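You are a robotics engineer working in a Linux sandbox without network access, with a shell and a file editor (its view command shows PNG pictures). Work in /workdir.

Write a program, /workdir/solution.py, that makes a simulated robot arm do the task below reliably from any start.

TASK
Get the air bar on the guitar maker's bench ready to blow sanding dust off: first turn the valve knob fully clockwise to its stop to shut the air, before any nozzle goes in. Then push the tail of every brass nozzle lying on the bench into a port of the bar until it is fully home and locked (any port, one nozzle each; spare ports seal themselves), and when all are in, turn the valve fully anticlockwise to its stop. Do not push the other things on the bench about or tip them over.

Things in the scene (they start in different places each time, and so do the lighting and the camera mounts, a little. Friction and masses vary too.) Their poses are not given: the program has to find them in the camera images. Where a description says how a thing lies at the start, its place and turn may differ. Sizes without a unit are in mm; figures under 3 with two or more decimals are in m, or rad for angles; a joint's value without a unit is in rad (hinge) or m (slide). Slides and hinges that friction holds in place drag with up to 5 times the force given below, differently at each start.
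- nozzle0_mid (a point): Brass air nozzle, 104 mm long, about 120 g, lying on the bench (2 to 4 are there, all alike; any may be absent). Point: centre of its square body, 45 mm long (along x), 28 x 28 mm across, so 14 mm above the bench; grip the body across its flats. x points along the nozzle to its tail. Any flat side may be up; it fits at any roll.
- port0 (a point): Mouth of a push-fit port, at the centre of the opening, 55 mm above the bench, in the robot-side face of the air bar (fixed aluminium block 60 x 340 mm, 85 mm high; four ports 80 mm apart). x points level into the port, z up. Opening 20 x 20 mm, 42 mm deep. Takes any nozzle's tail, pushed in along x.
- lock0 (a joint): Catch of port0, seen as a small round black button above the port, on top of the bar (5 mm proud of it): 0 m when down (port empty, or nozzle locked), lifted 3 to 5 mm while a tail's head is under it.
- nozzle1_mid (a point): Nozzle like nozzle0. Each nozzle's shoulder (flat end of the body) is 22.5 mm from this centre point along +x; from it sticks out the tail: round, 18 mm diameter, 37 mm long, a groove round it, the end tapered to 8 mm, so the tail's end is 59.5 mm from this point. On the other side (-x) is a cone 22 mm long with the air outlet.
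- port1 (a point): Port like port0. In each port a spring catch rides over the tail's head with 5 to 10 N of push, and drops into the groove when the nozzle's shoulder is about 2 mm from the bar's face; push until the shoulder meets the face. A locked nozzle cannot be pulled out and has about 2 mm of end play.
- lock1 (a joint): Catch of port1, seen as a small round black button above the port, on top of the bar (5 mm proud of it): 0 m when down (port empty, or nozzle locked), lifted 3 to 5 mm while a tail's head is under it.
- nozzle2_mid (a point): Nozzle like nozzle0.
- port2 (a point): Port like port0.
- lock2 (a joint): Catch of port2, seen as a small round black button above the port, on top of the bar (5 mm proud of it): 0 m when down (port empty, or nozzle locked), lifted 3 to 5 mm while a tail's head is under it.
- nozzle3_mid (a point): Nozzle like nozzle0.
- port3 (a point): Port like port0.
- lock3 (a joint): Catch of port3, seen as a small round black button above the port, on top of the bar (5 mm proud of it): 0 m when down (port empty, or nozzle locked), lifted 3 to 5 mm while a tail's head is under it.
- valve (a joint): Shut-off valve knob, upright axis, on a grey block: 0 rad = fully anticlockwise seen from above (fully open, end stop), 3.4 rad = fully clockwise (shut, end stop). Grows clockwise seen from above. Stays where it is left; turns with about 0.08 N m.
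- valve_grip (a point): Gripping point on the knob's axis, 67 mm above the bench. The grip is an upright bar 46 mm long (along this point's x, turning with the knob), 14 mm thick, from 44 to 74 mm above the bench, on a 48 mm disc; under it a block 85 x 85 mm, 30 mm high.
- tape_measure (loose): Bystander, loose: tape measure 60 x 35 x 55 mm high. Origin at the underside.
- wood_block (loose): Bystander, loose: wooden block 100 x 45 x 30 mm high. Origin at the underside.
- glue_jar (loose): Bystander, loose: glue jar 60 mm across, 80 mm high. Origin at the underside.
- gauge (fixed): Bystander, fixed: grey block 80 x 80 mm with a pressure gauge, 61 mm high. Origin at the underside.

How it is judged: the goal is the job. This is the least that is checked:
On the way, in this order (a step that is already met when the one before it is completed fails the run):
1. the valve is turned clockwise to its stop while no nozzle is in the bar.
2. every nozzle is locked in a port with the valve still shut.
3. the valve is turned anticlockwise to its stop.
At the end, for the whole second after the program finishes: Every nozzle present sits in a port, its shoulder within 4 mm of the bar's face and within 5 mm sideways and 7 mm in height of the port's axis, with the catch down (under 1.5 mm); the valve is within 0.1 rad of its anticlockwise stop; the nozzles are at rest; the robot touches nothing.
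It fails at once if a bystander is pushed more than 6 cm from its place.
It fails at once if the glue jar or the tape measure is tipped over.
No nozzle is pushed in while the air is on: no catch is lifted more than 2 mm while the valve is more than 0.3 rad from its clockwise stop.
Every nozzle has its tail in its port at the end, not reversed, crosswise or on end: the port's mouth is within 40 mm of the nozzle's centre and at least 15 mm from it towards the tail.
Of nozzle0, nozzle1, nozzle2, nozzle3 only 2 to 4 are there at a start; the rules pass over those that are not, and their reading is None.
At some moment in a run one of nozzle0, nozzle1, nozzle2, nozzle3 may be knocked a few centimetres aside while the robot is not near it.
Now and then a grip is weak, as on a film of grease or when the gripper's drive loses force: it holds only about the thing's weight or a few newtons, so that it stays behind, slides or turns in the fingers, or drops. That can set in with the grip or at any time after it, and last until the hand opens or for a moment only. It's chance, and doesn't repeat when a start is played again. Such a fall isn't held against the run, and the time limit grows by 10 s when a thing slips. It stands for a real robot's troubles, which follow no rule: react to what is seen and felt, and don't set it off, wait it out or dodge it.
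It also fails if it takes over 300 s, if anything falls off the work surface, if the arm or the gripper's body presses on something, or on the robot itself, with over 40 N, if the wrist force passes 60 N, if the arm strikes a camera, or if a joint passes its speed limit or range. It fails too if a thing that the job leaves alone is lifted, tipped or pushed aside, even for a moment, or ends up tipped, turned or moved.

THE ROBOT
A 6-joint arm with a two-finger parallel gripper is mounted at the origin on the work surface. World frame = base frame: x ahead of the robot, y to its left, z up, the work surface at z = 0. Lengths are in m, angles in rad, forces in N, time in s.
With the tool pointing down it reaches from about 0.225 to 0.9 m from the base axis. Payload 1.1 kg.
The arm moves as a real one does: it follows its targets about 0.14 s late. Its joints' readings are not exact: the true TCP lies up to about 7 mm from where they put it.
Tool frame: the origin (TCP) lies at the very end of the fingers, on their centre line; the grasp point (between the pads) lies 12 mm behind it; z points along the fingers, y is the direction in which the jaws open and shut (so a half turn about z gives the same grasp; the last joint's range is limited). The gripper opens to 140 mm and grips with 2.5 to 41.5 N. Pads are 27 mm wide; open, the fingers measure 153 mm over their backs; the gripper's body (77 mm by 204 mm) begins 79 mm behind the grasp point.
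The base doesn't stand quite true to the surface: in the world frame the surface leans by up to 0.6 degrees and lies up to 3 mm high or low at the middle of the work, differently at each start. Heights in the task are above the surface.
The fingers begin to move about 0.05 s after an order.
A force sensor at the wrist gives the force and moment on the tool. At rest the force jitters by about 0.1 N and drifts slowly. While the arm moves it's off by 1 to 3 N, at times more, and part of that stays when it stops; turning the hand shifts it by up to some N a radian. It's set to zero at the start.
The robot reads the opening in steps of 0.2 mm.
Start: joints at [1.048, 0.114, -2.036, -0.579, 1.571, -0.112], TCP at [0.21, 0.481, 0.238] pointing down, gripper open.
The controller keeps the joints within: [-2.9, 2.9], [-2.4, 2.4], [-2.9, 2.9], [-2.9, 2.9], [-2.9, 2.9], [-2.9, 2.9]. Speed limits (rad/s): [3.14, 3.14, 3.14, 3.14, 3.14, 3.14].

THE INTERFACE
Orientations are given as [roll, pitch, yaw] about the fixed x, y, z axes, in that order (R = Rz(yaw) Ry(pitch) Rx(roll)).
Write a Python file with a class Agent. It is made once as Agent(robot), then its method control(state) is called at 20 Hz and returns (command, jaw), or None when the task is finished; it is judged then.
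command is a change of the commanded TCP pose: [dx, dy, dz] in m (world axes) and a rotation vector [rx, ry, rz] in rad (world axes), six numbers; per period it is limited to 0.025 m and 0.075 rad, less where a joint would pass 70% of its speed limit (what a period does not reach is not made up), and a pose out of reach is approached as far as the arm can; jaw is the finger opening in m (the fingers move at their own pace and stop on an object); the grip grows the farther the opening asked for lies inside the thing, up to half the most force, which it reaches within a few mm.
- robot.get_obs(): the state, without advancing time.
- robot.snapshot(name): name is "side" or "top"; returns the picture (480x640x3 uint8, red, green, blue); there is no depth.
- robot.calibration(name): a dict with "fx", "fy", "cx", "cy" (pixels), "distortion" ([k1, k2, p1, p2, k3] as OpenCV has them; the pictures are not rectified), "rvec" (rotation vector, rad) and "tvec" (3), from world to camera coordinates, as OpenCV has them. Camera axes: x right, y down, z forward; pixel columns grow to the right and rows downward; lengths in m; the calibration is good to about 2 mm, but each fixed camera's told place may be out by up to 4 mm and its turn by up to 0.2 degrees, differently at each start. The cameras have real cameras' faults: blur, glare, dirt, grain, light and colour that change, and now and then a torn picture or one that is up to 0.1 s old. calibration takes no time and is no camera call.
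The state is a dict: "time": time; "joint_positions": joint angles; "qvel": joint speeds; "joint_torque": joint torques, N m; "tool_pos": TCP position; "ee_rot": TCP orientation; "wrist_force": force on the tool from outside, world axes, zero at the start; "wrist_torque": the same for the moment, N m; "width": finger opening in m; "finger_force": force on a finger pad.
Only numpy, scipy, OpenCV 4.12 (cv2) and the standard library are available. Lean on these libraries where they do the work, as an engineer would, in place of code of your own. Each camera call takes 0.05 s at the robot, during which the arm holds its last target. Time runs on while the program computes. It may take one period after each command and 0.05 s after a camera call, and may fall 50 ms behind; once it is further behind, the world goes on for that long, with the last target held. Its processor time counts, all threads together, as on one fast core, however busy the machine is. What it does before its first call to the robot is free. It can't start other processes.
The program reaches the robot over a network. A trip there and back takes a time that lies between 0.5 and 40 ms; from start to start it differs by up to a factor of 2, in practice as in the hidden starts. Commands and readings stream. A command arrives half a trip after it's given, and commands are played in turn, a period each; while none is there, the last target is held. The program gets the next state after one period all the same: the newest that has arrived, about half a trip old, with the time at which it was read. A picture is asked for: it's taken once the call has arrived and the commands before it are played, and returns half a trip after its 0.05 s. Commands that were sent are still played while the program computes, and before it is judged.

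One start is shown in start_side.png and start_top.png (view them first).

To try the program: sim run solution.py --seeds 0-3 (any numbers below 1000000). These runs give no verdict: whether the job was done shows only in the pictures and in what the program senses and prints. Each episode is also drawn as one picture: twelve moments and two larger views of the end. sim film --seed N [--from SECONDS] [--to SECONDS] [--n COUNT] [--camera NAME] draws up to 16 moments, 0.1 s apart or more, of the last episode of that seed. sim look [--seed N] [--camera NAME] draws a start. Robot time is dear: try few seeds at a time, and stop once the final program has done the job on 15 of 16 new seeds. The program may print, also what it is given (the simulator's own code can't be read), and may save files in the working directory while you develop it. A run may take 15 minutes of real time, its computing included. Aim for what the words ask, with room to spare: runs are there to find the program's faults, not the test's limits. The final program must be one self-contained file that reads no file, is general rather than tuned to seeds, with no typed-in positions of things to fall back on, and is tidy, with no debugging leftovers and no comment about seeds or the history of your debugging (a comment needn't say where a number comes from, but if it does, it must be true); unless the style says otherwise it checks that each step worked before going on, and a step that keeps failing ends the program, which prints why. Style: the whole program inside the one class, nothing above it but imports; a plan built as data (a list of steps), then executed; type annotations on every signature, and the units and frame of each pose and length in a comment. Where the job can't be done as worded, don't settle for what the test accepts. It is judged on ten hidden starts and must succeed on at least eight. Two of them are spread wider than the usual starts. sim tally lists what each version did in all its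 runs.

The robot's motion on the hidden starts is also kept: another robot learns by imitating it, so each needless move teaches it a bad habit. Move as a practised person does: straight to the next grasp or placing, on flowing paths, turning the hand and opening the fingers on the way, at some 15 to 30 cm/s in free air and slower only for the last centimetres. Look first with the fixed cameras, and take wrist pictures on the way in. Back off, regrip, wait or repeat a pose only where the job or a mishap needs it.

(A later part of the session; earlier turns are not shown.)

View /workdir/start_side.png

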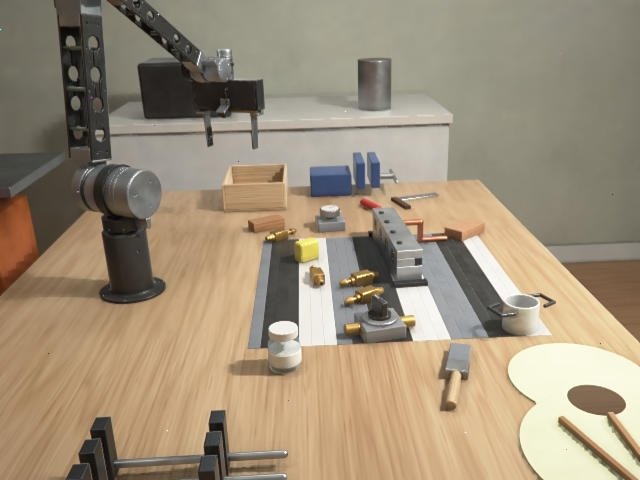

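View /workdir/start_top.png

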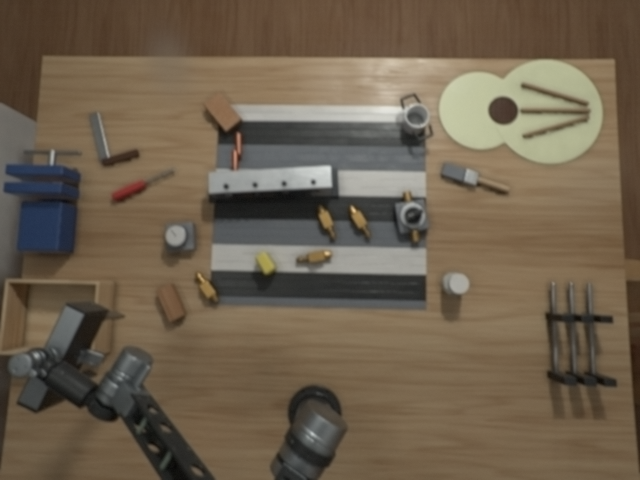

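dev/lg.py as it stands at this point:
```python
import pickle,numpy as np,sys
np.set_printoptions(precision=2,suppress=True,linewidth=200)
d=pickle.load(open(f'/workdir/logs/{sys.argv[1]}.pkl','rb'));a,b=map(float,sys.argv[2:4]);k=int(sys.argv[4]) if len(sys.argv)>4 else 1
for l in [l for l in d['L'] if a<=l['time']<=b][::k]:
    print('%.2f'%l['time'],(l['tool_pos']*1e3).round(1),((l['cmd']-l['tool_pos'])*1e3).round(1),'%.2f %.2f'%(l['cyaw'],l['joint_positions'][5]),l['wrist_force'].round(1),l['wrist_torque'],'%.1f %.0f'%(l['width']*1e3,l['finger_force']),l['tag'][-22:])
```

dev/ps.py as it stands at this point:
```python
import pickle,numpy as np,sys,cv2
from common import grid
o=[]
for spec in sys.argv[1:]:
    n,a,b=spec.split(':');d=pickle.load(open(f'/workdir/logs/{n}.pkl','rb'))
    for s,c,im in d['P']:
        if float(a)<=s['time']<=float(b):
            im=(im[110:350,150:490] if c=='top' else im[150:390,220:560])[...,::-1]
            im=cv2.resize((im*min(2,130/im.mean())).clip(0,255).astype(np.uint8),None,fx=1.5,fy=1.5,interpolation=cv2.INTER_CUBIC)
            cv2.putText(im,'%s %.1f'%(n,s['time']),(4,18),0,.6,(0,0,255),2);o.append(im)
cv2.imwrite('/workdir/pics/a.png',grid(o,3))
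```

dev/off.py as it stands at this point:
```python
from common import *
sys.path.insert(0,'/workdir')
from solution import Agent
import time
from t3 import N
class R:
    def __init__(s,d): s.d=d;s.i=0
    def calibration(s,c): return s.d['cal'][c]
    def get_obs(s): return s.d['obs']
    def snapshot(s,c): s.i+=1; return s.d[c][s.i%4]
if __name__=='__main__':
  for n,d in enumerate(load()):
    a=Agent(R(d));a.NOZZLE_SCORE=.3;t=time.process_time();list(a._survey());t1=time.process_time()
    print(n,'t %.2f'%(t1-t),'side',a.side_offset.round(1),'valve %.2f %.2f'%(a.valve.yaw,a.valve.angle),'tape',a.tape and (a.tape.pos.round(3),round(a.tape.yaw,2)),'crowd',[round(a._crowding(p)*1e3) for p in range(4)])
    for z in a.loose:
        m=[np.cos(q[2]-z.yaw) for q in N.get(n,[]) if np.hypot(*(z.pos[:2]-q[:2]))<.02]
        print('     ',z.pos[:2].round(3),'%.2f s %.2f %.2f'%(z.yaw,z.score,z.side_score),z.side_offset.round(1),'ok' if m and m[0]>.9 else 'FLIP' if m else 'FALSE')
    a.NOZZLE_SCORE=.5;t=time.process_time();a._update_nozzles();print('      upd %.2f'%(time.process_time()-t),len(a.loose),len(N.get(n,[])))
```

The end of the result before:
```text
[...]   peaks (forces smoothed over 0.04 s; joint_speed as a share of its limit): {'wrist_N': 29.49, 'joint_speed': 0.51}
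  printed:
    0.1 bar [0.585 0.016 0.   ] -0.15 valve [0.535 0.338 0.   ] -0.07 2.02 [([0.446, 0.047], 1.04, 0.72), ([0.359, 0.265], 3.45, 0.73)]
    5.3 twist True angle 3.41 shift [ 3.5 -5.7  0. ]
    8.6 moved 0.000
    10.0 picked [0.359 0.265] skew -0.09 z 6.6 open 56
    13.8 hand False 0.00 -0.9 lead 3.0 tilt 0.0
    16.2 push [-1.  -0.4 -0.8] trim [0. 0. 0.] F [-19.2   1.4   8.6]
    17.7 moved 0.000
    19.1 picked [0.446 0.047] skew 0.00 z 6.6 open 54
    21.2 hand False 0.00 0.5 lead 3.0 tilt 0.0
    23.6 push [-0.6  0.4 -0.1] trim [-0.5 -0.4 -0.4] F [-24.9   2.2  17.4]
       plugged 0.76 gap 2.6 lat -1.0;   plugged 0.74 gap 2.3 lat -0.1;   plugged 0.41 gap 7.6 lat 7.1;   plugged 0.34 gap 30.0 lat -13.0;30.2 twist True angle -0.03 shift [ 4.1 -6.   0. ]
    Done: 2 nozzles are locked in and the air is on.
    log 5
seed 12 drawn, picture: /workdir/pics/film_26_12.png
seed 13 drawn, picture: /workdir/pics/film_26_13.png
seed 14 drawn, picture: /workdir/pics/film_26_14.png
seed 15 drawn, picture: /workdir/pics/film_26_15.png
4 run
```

```bash
cd /workdir; python3 dev/lg.py 7 11.3 14.1 2; python3 dev/lg.py 6 8.7 11.2 2; python3 dev/ps.py 6:36:37.5 6:34.5:34.7 6:47.5:48.5 6:13:13.5;  sim film --seed 12 --from 17 --to 32 --n 12 --camera top; sim film --seed 12 --from 23 --to 25 --n 9
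```

View /workdir/pics/film_26_12.png

```text
11.34 [ 374.  -255.9    7.7] [-0.2  0.1 -1.7] 2.14 -2.87 [ 0.6 -0.3 -0.1] [0.01 0.01 0.  ] 60.6 0 s/_pick/_pick/_set_jaw
11.44 [ 374.  -255.8    6.9] [-0.2 -0.1 -0.9] 2.14 -2.87 [ 0.5 -0.1  0.1] [-0.01 -0.   -0.  ] 55.8 0 s/_pick/_pick/_set_jaw
11.54 [ 374.2 -255.8    6.9] [-0.4 -0.  -0.9] 2.14 -2.87 [ 2.7  1.3 -0.1] [ 0.18 -0.34 -0.02] 37.0 0 s/_pick/_pick/_set_jaw
11.64 [ 374.1 -255.9    7. ] [-0.3  0.1 -1. ] 2.13 -2.87 [0.2 0.1 0.9] [ 0.04  0.   -0.01] 31.7 18 ts/_pick/_pick/_swivel
11.74 [ 374.2 -256.     6.9] [-0.4  0.1 -0.9] 2.04 -2.87 [-0.   0.   1.6] [0.03 0.03 0.02] 31.7 18 ts/_pick/_pick/_swivel
11.84 [ 374.1 -255.8    6.8] [-0.3 -0.1 -0.8] 1.94 -2.83 [0.2 0.3 0. ] [0.   0.01 0.01] 27.9 4 ts/_pick/_pick/_swivel
11.94 [ 374.  -255.7    6.6] [-0.2 -0.2 -0.6] 1.89 -2.75 [ 1.2 -0.3  0.5] [0.02 0.02 0.02] 27.9 3 ts/_pick/_pick/_swivel
12.04 [ 373.9 -255.7    6.6] [-0.1 -0.2 -0.6] 1.89 -2.67 [-0.  -0.8 -0.6] [0.02 0.01 0.02] 27.9 3 ck/_pick/_swivel/_wait
12.14 [ 373.9 -255.6    6.6] [-0.1 -0.2 -0.6] 1.89 -2.64 [ 0.2 -0.1  0.1] [0.03 0.02 0.  ] 27.9 3 s/_pick/_pick/_set_jaw
12.24 [ 373.9 -255.6    6.5] [-0.1 -0.2 -0.5] 1.89 -2.63 [0.1 0.1 0.2] [-0.01 -0.    0.02] 32.7 0 s/_pick/_pick/_set_jaw
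12.34 [ 373.9 -255.6    6.5] [-0.1 -0.3 -0.5] 1.89 -2.62 [ 0.4 -0.1 -0.2] [-0.01 -0.01  0.  ] 51.7 0 s/_pick/_pick/_set_jaw
12.44 [ 373.9 -255.6    6.5] [-0.1 -0.3 -0.5] 1.94 -2.62 [ 0.2 -0.2 -0.1] [-0.02  0.01 -0.01] 59.6 0 ts/_pick/_pick/_swivel
12.54 [ 373.9 -255.6    6.5] [-0.1 -0.3 -0.5] 2.04 -2.64 [-0.  -0.2  0.3] [-0.01  0.01 -0.01] 60.4 0 ts/_pick/_pick/_swivel
12.64 [ 373.9 -255.6    6.5] [-0.1 -0.3 -0.5] 2.13 -2.70 [ 0.4 -0.1 -0.2] [-0.01  0.    0.02] 60.6 0 ts/_pick/_pick/_swivel
12.74 [ 373.9 -255.6    6.5] [-0.1 -0.3 -0.5] 2.14 -2.79 [0.3 0.3 0.2] [-0.01 -0.01  0.  ] 60.6 0 ck/_pick/_swivel/_wait
12.84 [ 373.9 -255.6    6.5] [-0.1 -0.3 -0.5] 2.14 -2.84 [0.8 0.3 0.1] [-0.01  0.    0.01] 60.6 0 ck/_pick/_swivel/_wait
12.94 [ 373.9 -255.6    6.5] [-0.1 -0.3 -0.5] 2.14 -2.86 [0.4 0.  0.3] [-0.02  0.01  0.01] 60.6 0 s/_pick/_pick/_set_jaw
13.04 [ 373.9 -255.6    6.5] [-0.1 -0.3 -0.5] 2.14 -2.87 [ 0.1 -0.2  0.3] [-0.01  0.01  0.  ] 47.1 0 s/_pick/_pick/_set_jaw
13.14 [ 373.9 -255.6    6.5] [-0.1 -0.3 -0.5] 2.14 -2.87 [ 0.2 -0.5 -0.2] [-0.02  0.    0.  ] 32.5 18 s/_pick/_pick/_set_jaw
13.24 [ 373.9 -255.6    6.5] [-0.1 -0.3 -0.5] 2.14 -2.87 [ 0.6 -0.6 -0.5] [-0.01 -0.03 -0.01] 32.5 18 s/_pick/_pick/_set_jaw
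13.34 [ 373.9 -255.6    6.5] [-0.1 -0.3 -0.5] 2.14 -2.87 [ 0.2 -0.1  0.5] [-0.04  0.02  0.  ] 45.9 0 s/_pick/_pick/_set_jaw
13.44 [ 373.9 -255.6    6.5] [-0.1 -0.3 -0.5] 2.14 -2.87 [ 0.2 -0.3  0.1] [-0.01  0.    0.01] 58.6 0 s/_pick/_pick/_set_jaw
13.54 [ 373.9 -255.6    6.5] [-0.1 -0.3 -0.5] 2.14 -2.87 [ 0.3 -0.3  0.2] [-0.01  0.02  0.  ] 55.6 0 s/_pick/_pick/_set_jaw
13.64 [ 373.9 -255.6    6.5] [-0.1 -0.3 -0.5] 2.14 -2.87 [ 0.3 -0.2  0. ] [-0.    0.01  0.  ] 37.0 0 s/_pick/_pick/_set_jaw
13.74 [ 373.9 -255.6    6.5] [-0.1 -0.3 -0.5] 2.14 -2.87 [ 0.5 -0.3 -0.2] [-0.05 -0.    0.01] 31.7 18 s/_pick/_pick/_set_jaw
13.84 [ 373.9 -255.6    6.5] [-0.1 -0.3 -0.5] 2.14 -2.87 [ 0.4 -0.3  0.3] [-0.01  0.    0.01] 36.4 0 s/_pick/_pick/_set_jaw
13.94 [ 373.9 -255.6    6.5] [-0.1 -0.3 -0.5] 2.14 -2.87 [ 0.3 -0.3  0.4] [-0.01 -0.01  0.01] 54.4 0 s/_pick/_pick/_set_jaw
14.04 [ 373.9 -255.6    6.5] [-0.1 -0.3  4. ] 2.14 -2.87 [ 0.4 -0.4  0. ] [-0.01 -0.   -0.  ] 59.8 0 l_ports/_search/_glide
8.71 [499.  142.    7.4] [-0.5 -0.7 -1.4] -2.69 2.85 [0.4 0.2 0.2] [-0.01  0.01  0.01] 58.6 0 s/_pick/_pick/_set_jaw
8.81 [499.1 142.    7.1] [-0.6 -0.7 -1.1] -2.69 2.85 [0.1 0.1 0.3] [-0.04  0.   -0.  ] 46.7 0 s/_pick/_pick/_set_jaw
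8.91 [499.2 142.1   7.2] [-0.7 -0.8 -1.2] -2.69 2.85 [ 0.   0.3 -0.2] [ 0.01  0.01 -0.01] 29.5 19 s/_pick/_pick/_set_jaw
9.01 [499.2 142.1   7.2] [-0.7 -0.8 -1.2] -2.63 2.85 [-0.5  0.1  1.3] [-0.05  0.12  0.01] 29.5 19 ts/_pick/_pick/_swivel
9.11 [499.2 142.1   7.2] [-0.7 -0.8 -1.2] -2.53 2.84 [-0.4  0.5  0.7] [-0.02  0.04 -0.02] 29.5 19 ts/_pick/_pick/_swivel
9.21 [499.3 142.1   7.2] [-0.8 -0.8 -1.2] -2.52 2.77 [-0.3  0.3  1.5] [-0.05  0.03 -0.01] 29.5 19 ck/_pick/_swivel/_wait
9.31 [499.3 142.1   7.2] [-0.8 -0.8 -1.2] -2.52 2.71 [-0.8  0.7  2. ] [-0.08  0.04 -0.01] 29.5 19 ck/_pick/_swivel/_wait
9.41 [499.3 142.    7.2] [-0.8 -0.7 -1.2] -2.52 2.69 [-0.4  0.3  2. ] [-0.05  0.06  0.  ] 29.5 19 s/_pick/_pick/_set_jaw
9.51 [499.  142.    6.9] [-0.5 -0.7 -0.9] -2.52 2.68 [0.2 0.3 0.2] [-0.01  0.01  0.01] 41.4 0 s/_pick/_pick/_set_jaw
9.61 [498.9 141.9   6.7] [-0.4 -0.6 -0.7] -2.53 2.68 [-0.2  0.3  0. ] [-0.02  0.01  0.  ] 56.0 0 ts/_pick/_pick/_swivel
9.71 [498.9 141.9   6.7] [-0.4 -0.6 -0.7] -2.63 2.69 [0.1 0.5 0.1] [-0.02  0.    0.03] 58.4 0 ts/_pick/_pick/_swivel
9.81 [498.9 141.9   6.7] [-0.4 -0.6 -0.7] -2.69 2.73 [ 0.2  0.6 -0.1] [-0.03  0.01  0.01] 58.6 0 ts/_pick/_pick/_swivel
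9.91 [498.9 141.9   6.7] [-0.4 -0.6 -0.7] -2.69 2.80 [-1.2  0.6 -0.7] [-0.01  0.   -0.01] 58.6 0 ck/_pick/_swivel/_wait
10.01 [498.9 141.9   6.7] [-0.4 -0.6 -0.7] -2.69 2.84 [-0.1  0.  -0.7] [-0.01 -0.01  0.  ] 58.6 0 s/_pick/_pick/_set_jaw
10.11 [498.9 141.9   6.7] [-0.4 -0.6 -0.7] -2.69 2.85 [0.5 0.  0.1] [-0.02  0.01  0.  ] 55.0 0 s/_pick/_pick/_set_jaw
10.21 [498.9 141.9   6.7] [-0.4 -0.6 -0.7] -2.69 2.85 [-0.   0.2 -0.2] [-0.03  0.02  0.01] 36.8 0 s/_pick/_pick/_set_jaw
10.31 [498.9 141.9   6.7] [-0.4 -0.6 -0.7] -2.69 2.85 [ 0.1  0.2 -0.1] [-0.04 -0.    0.01] 29.1 20 s/_pick/_pick/_set_jaw
10.41 [498.9 141.9   6.7] [-0.4 -0.6 -0.7] -2.69 2.85 [ 0.3  0.2 -0.1] [-0.03  0.    0.01] 32.7 0 s/_pick/_pick/_set_jaw
10.51 [498.9 141.9   6.7] [-0.4 -0.6 -0.7] -2.69 2.85 [0.  0.2 0.2] [-0.03  0.02  0.01] 50.9 0 s/_pick/_pick/_set_jaw
10.61 [498.8 141.9   6.6] [-0.3 -0.6 -0.6] -2.69 2.85 [-0.2  0.2  0. ] [-0.03  0.   -0.  ] 57.6 0 s/_pick/_pick/_set_jaw
10.71 [498.8 141.9   6.6] [-0.3 -0.6 -0.6] -2.69 2.85 [ 0.1 -0.1 -0. ] [-0.01  0.01 -0.  ] 46.7 0 s/_pick/_pick/_set_jaw
10.81 [498.8 141.9   6.6] [-0.3 -0.6 -0.6] -2.69 2.85 [0.  0.2 0. ] [-0.02  0.02  0.02] 29.1 20 s/_pick/_pick/_set_jaw
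10.91 [498.8 141.9   6.6] [-0.3 -0.6 -0.6] -2.69 2.85 [0.  0.2 0.2] [-0.04  0.01  0.  ] 29.1 20 s/_pick/_pick/_set_jaw
11.01 [498.7 141.9   6.6] [-0.3 -0.6 -0.6] -2.69 2.85 [0.3 0.2 0.1] [-0.02  0.01  0.  ] 41.0 0 s/_pick/_pick/_set_jaw
11.11 [498.7 141.9   6.6] [-0.3 -0.6  0.8] -2.69 2.85 [0.2 0.2 0.1] [-0.03  0.    0.01] 55.8 0 l_ports/_search/_glide
picture: /workdir/pics/part_0_12.png
picture: /workdir/pics/part_1_12.png
```

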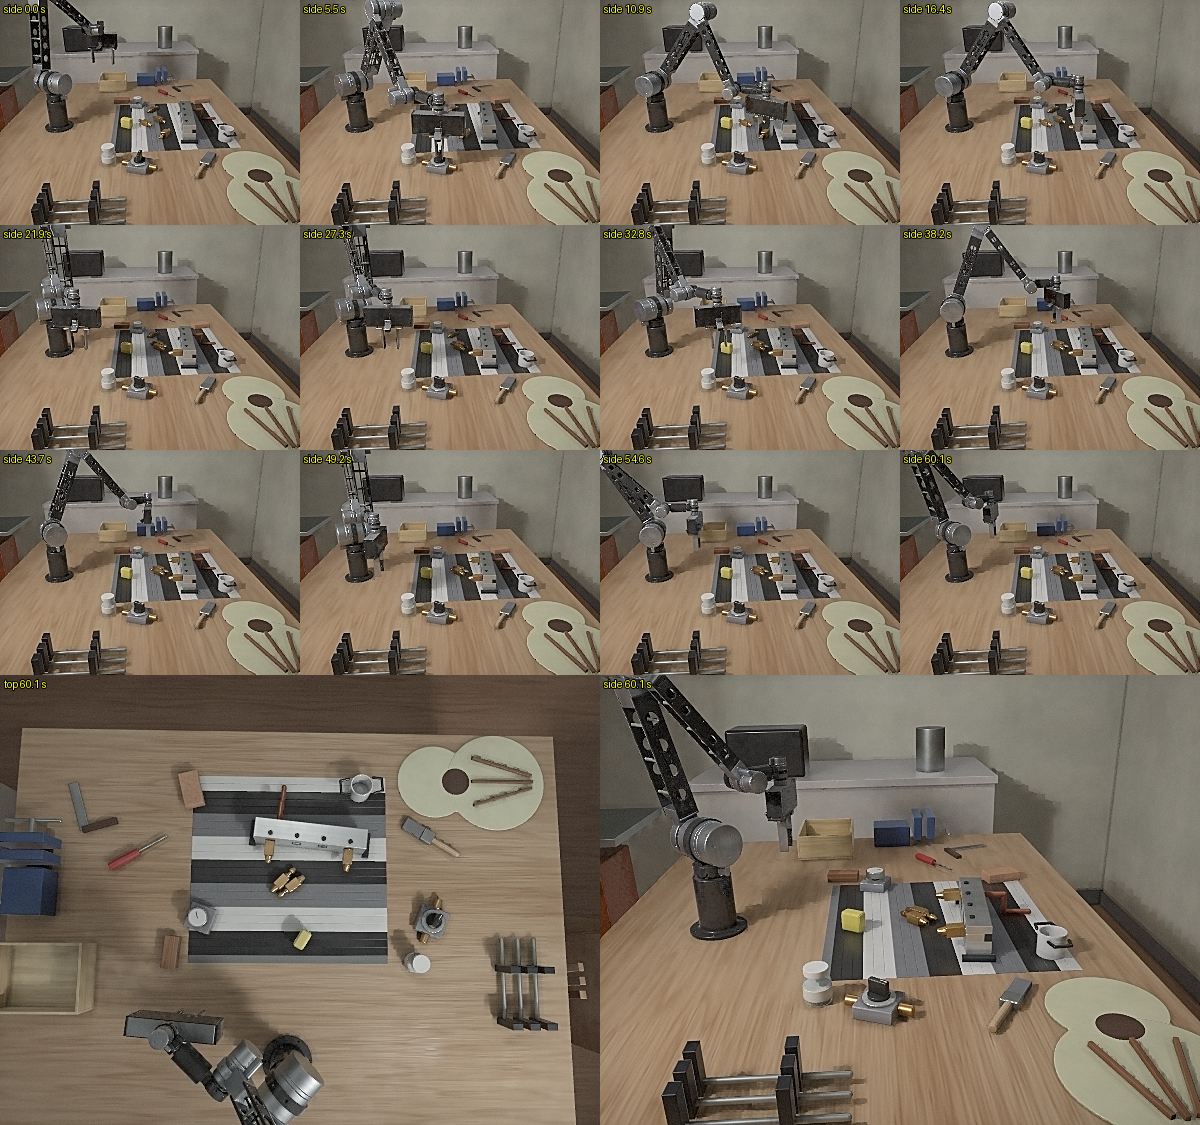

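```bash
cd /workdir; cat > dev/t8.py <<'E'
from off import *
def agent(lg,seed):
    d=pickle.load(open(f'/workdir/logs/{lg}.pkl','rb'));a=Agent(R(load()[seed]));list(a._survey());return d,a
def at(d,a,t):
    P={c:min([p for p in d['P'] if p[1]==c],key=lambda p:abs(p[0]['time']-t)) for c in('top','side')}
    a.robot.snapshot=lambda c:P[c][2];a.state=P['top'][0];a.yaw=a.state['ee_rot'][2]
    return {c:a._picture(c) for c in P}
if __name__=='__main__':
  for lg,seed,ts in((4,13,(0,13.7,41.7)),(7,13,(0,15.6)),(6,14,(0,12.7,51.2))):
    d,a=agent(lg,seed)
    for t in ts:
        v=at(d,a,t);print(lg,a.state['time'],[(n.pos[:2].round(3).tolist(),round(n.yaw,2),round(n.score,2)) for n in a._find_nozzles(v,[])])
E
cd dev; python3 t8.py; python3 ps.py 6:34.5:34.7 6:47.8:48.5 6:51.1:51.19
```

View /workdir/pics/a.png

View /workdir/pics/part_0_12.png

```text
4 0.05 [([0.514, 0.114], 6.03, 0.73), ([0.508, -0.167], 1.3, 0.71), ([0.469, 0.004], 1.89, 0.73), ([0.375, -0.251], 2.39, 0.72)]
4 13.7333 [([0.514, 0.113], 6.02, 0.71), ([0.508, -0.167], 1.3, 0.71), ([0.373, -0.251], 2.35, 0.72)]
4 41.7917 [([0.629, -0.007], -0.04, 0.6), ([0.373, -0.251], 2.34, 0.72), ([0.641, 0.158], 0.01, 0.62), ([0.635, 0.075], -0.01, 0.61)]
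7 0.05 [([0.514, 0.114], 6.03, 0.73), ([0.508, -0.167], 1.3, 0.71), ([0.469, 0.004], 1.89, 0.73), ([0.375, -0.251], 2.39, 0.72)]
7 15.6417 [([0.515, 0.114], 6.03, 0.7), ([0.507, -0.169], 1.31, 0.7), ([0.374, -0.251], 1.96, 0.75)]
6 0.05 [([0.554, -0.118], 5.28, 0.75), ([0.492, 0.144], 3.4, 0.7), ([0.438, -0.024], 4.64, 0.7), ([0.352, -0.273], 2.91, 0.69)]
6 12.8583 [([0.555, -0.118], 5.27, 0.75), ([0.49, 0.146], 3.67, 0.71), ([0.438, -0.025], 4.63, 0.7), ([0.352, -0.274], 2.91, 0.68)]
6 51.2083 [([0.637, -0.04], 0.12, 0.64), ([0.628, 0.043], 0.15, 0.61), ([0.648, -0.123], 0.1, 0.61), ([0.618, 0.125], 0.17, 0.65)]
```

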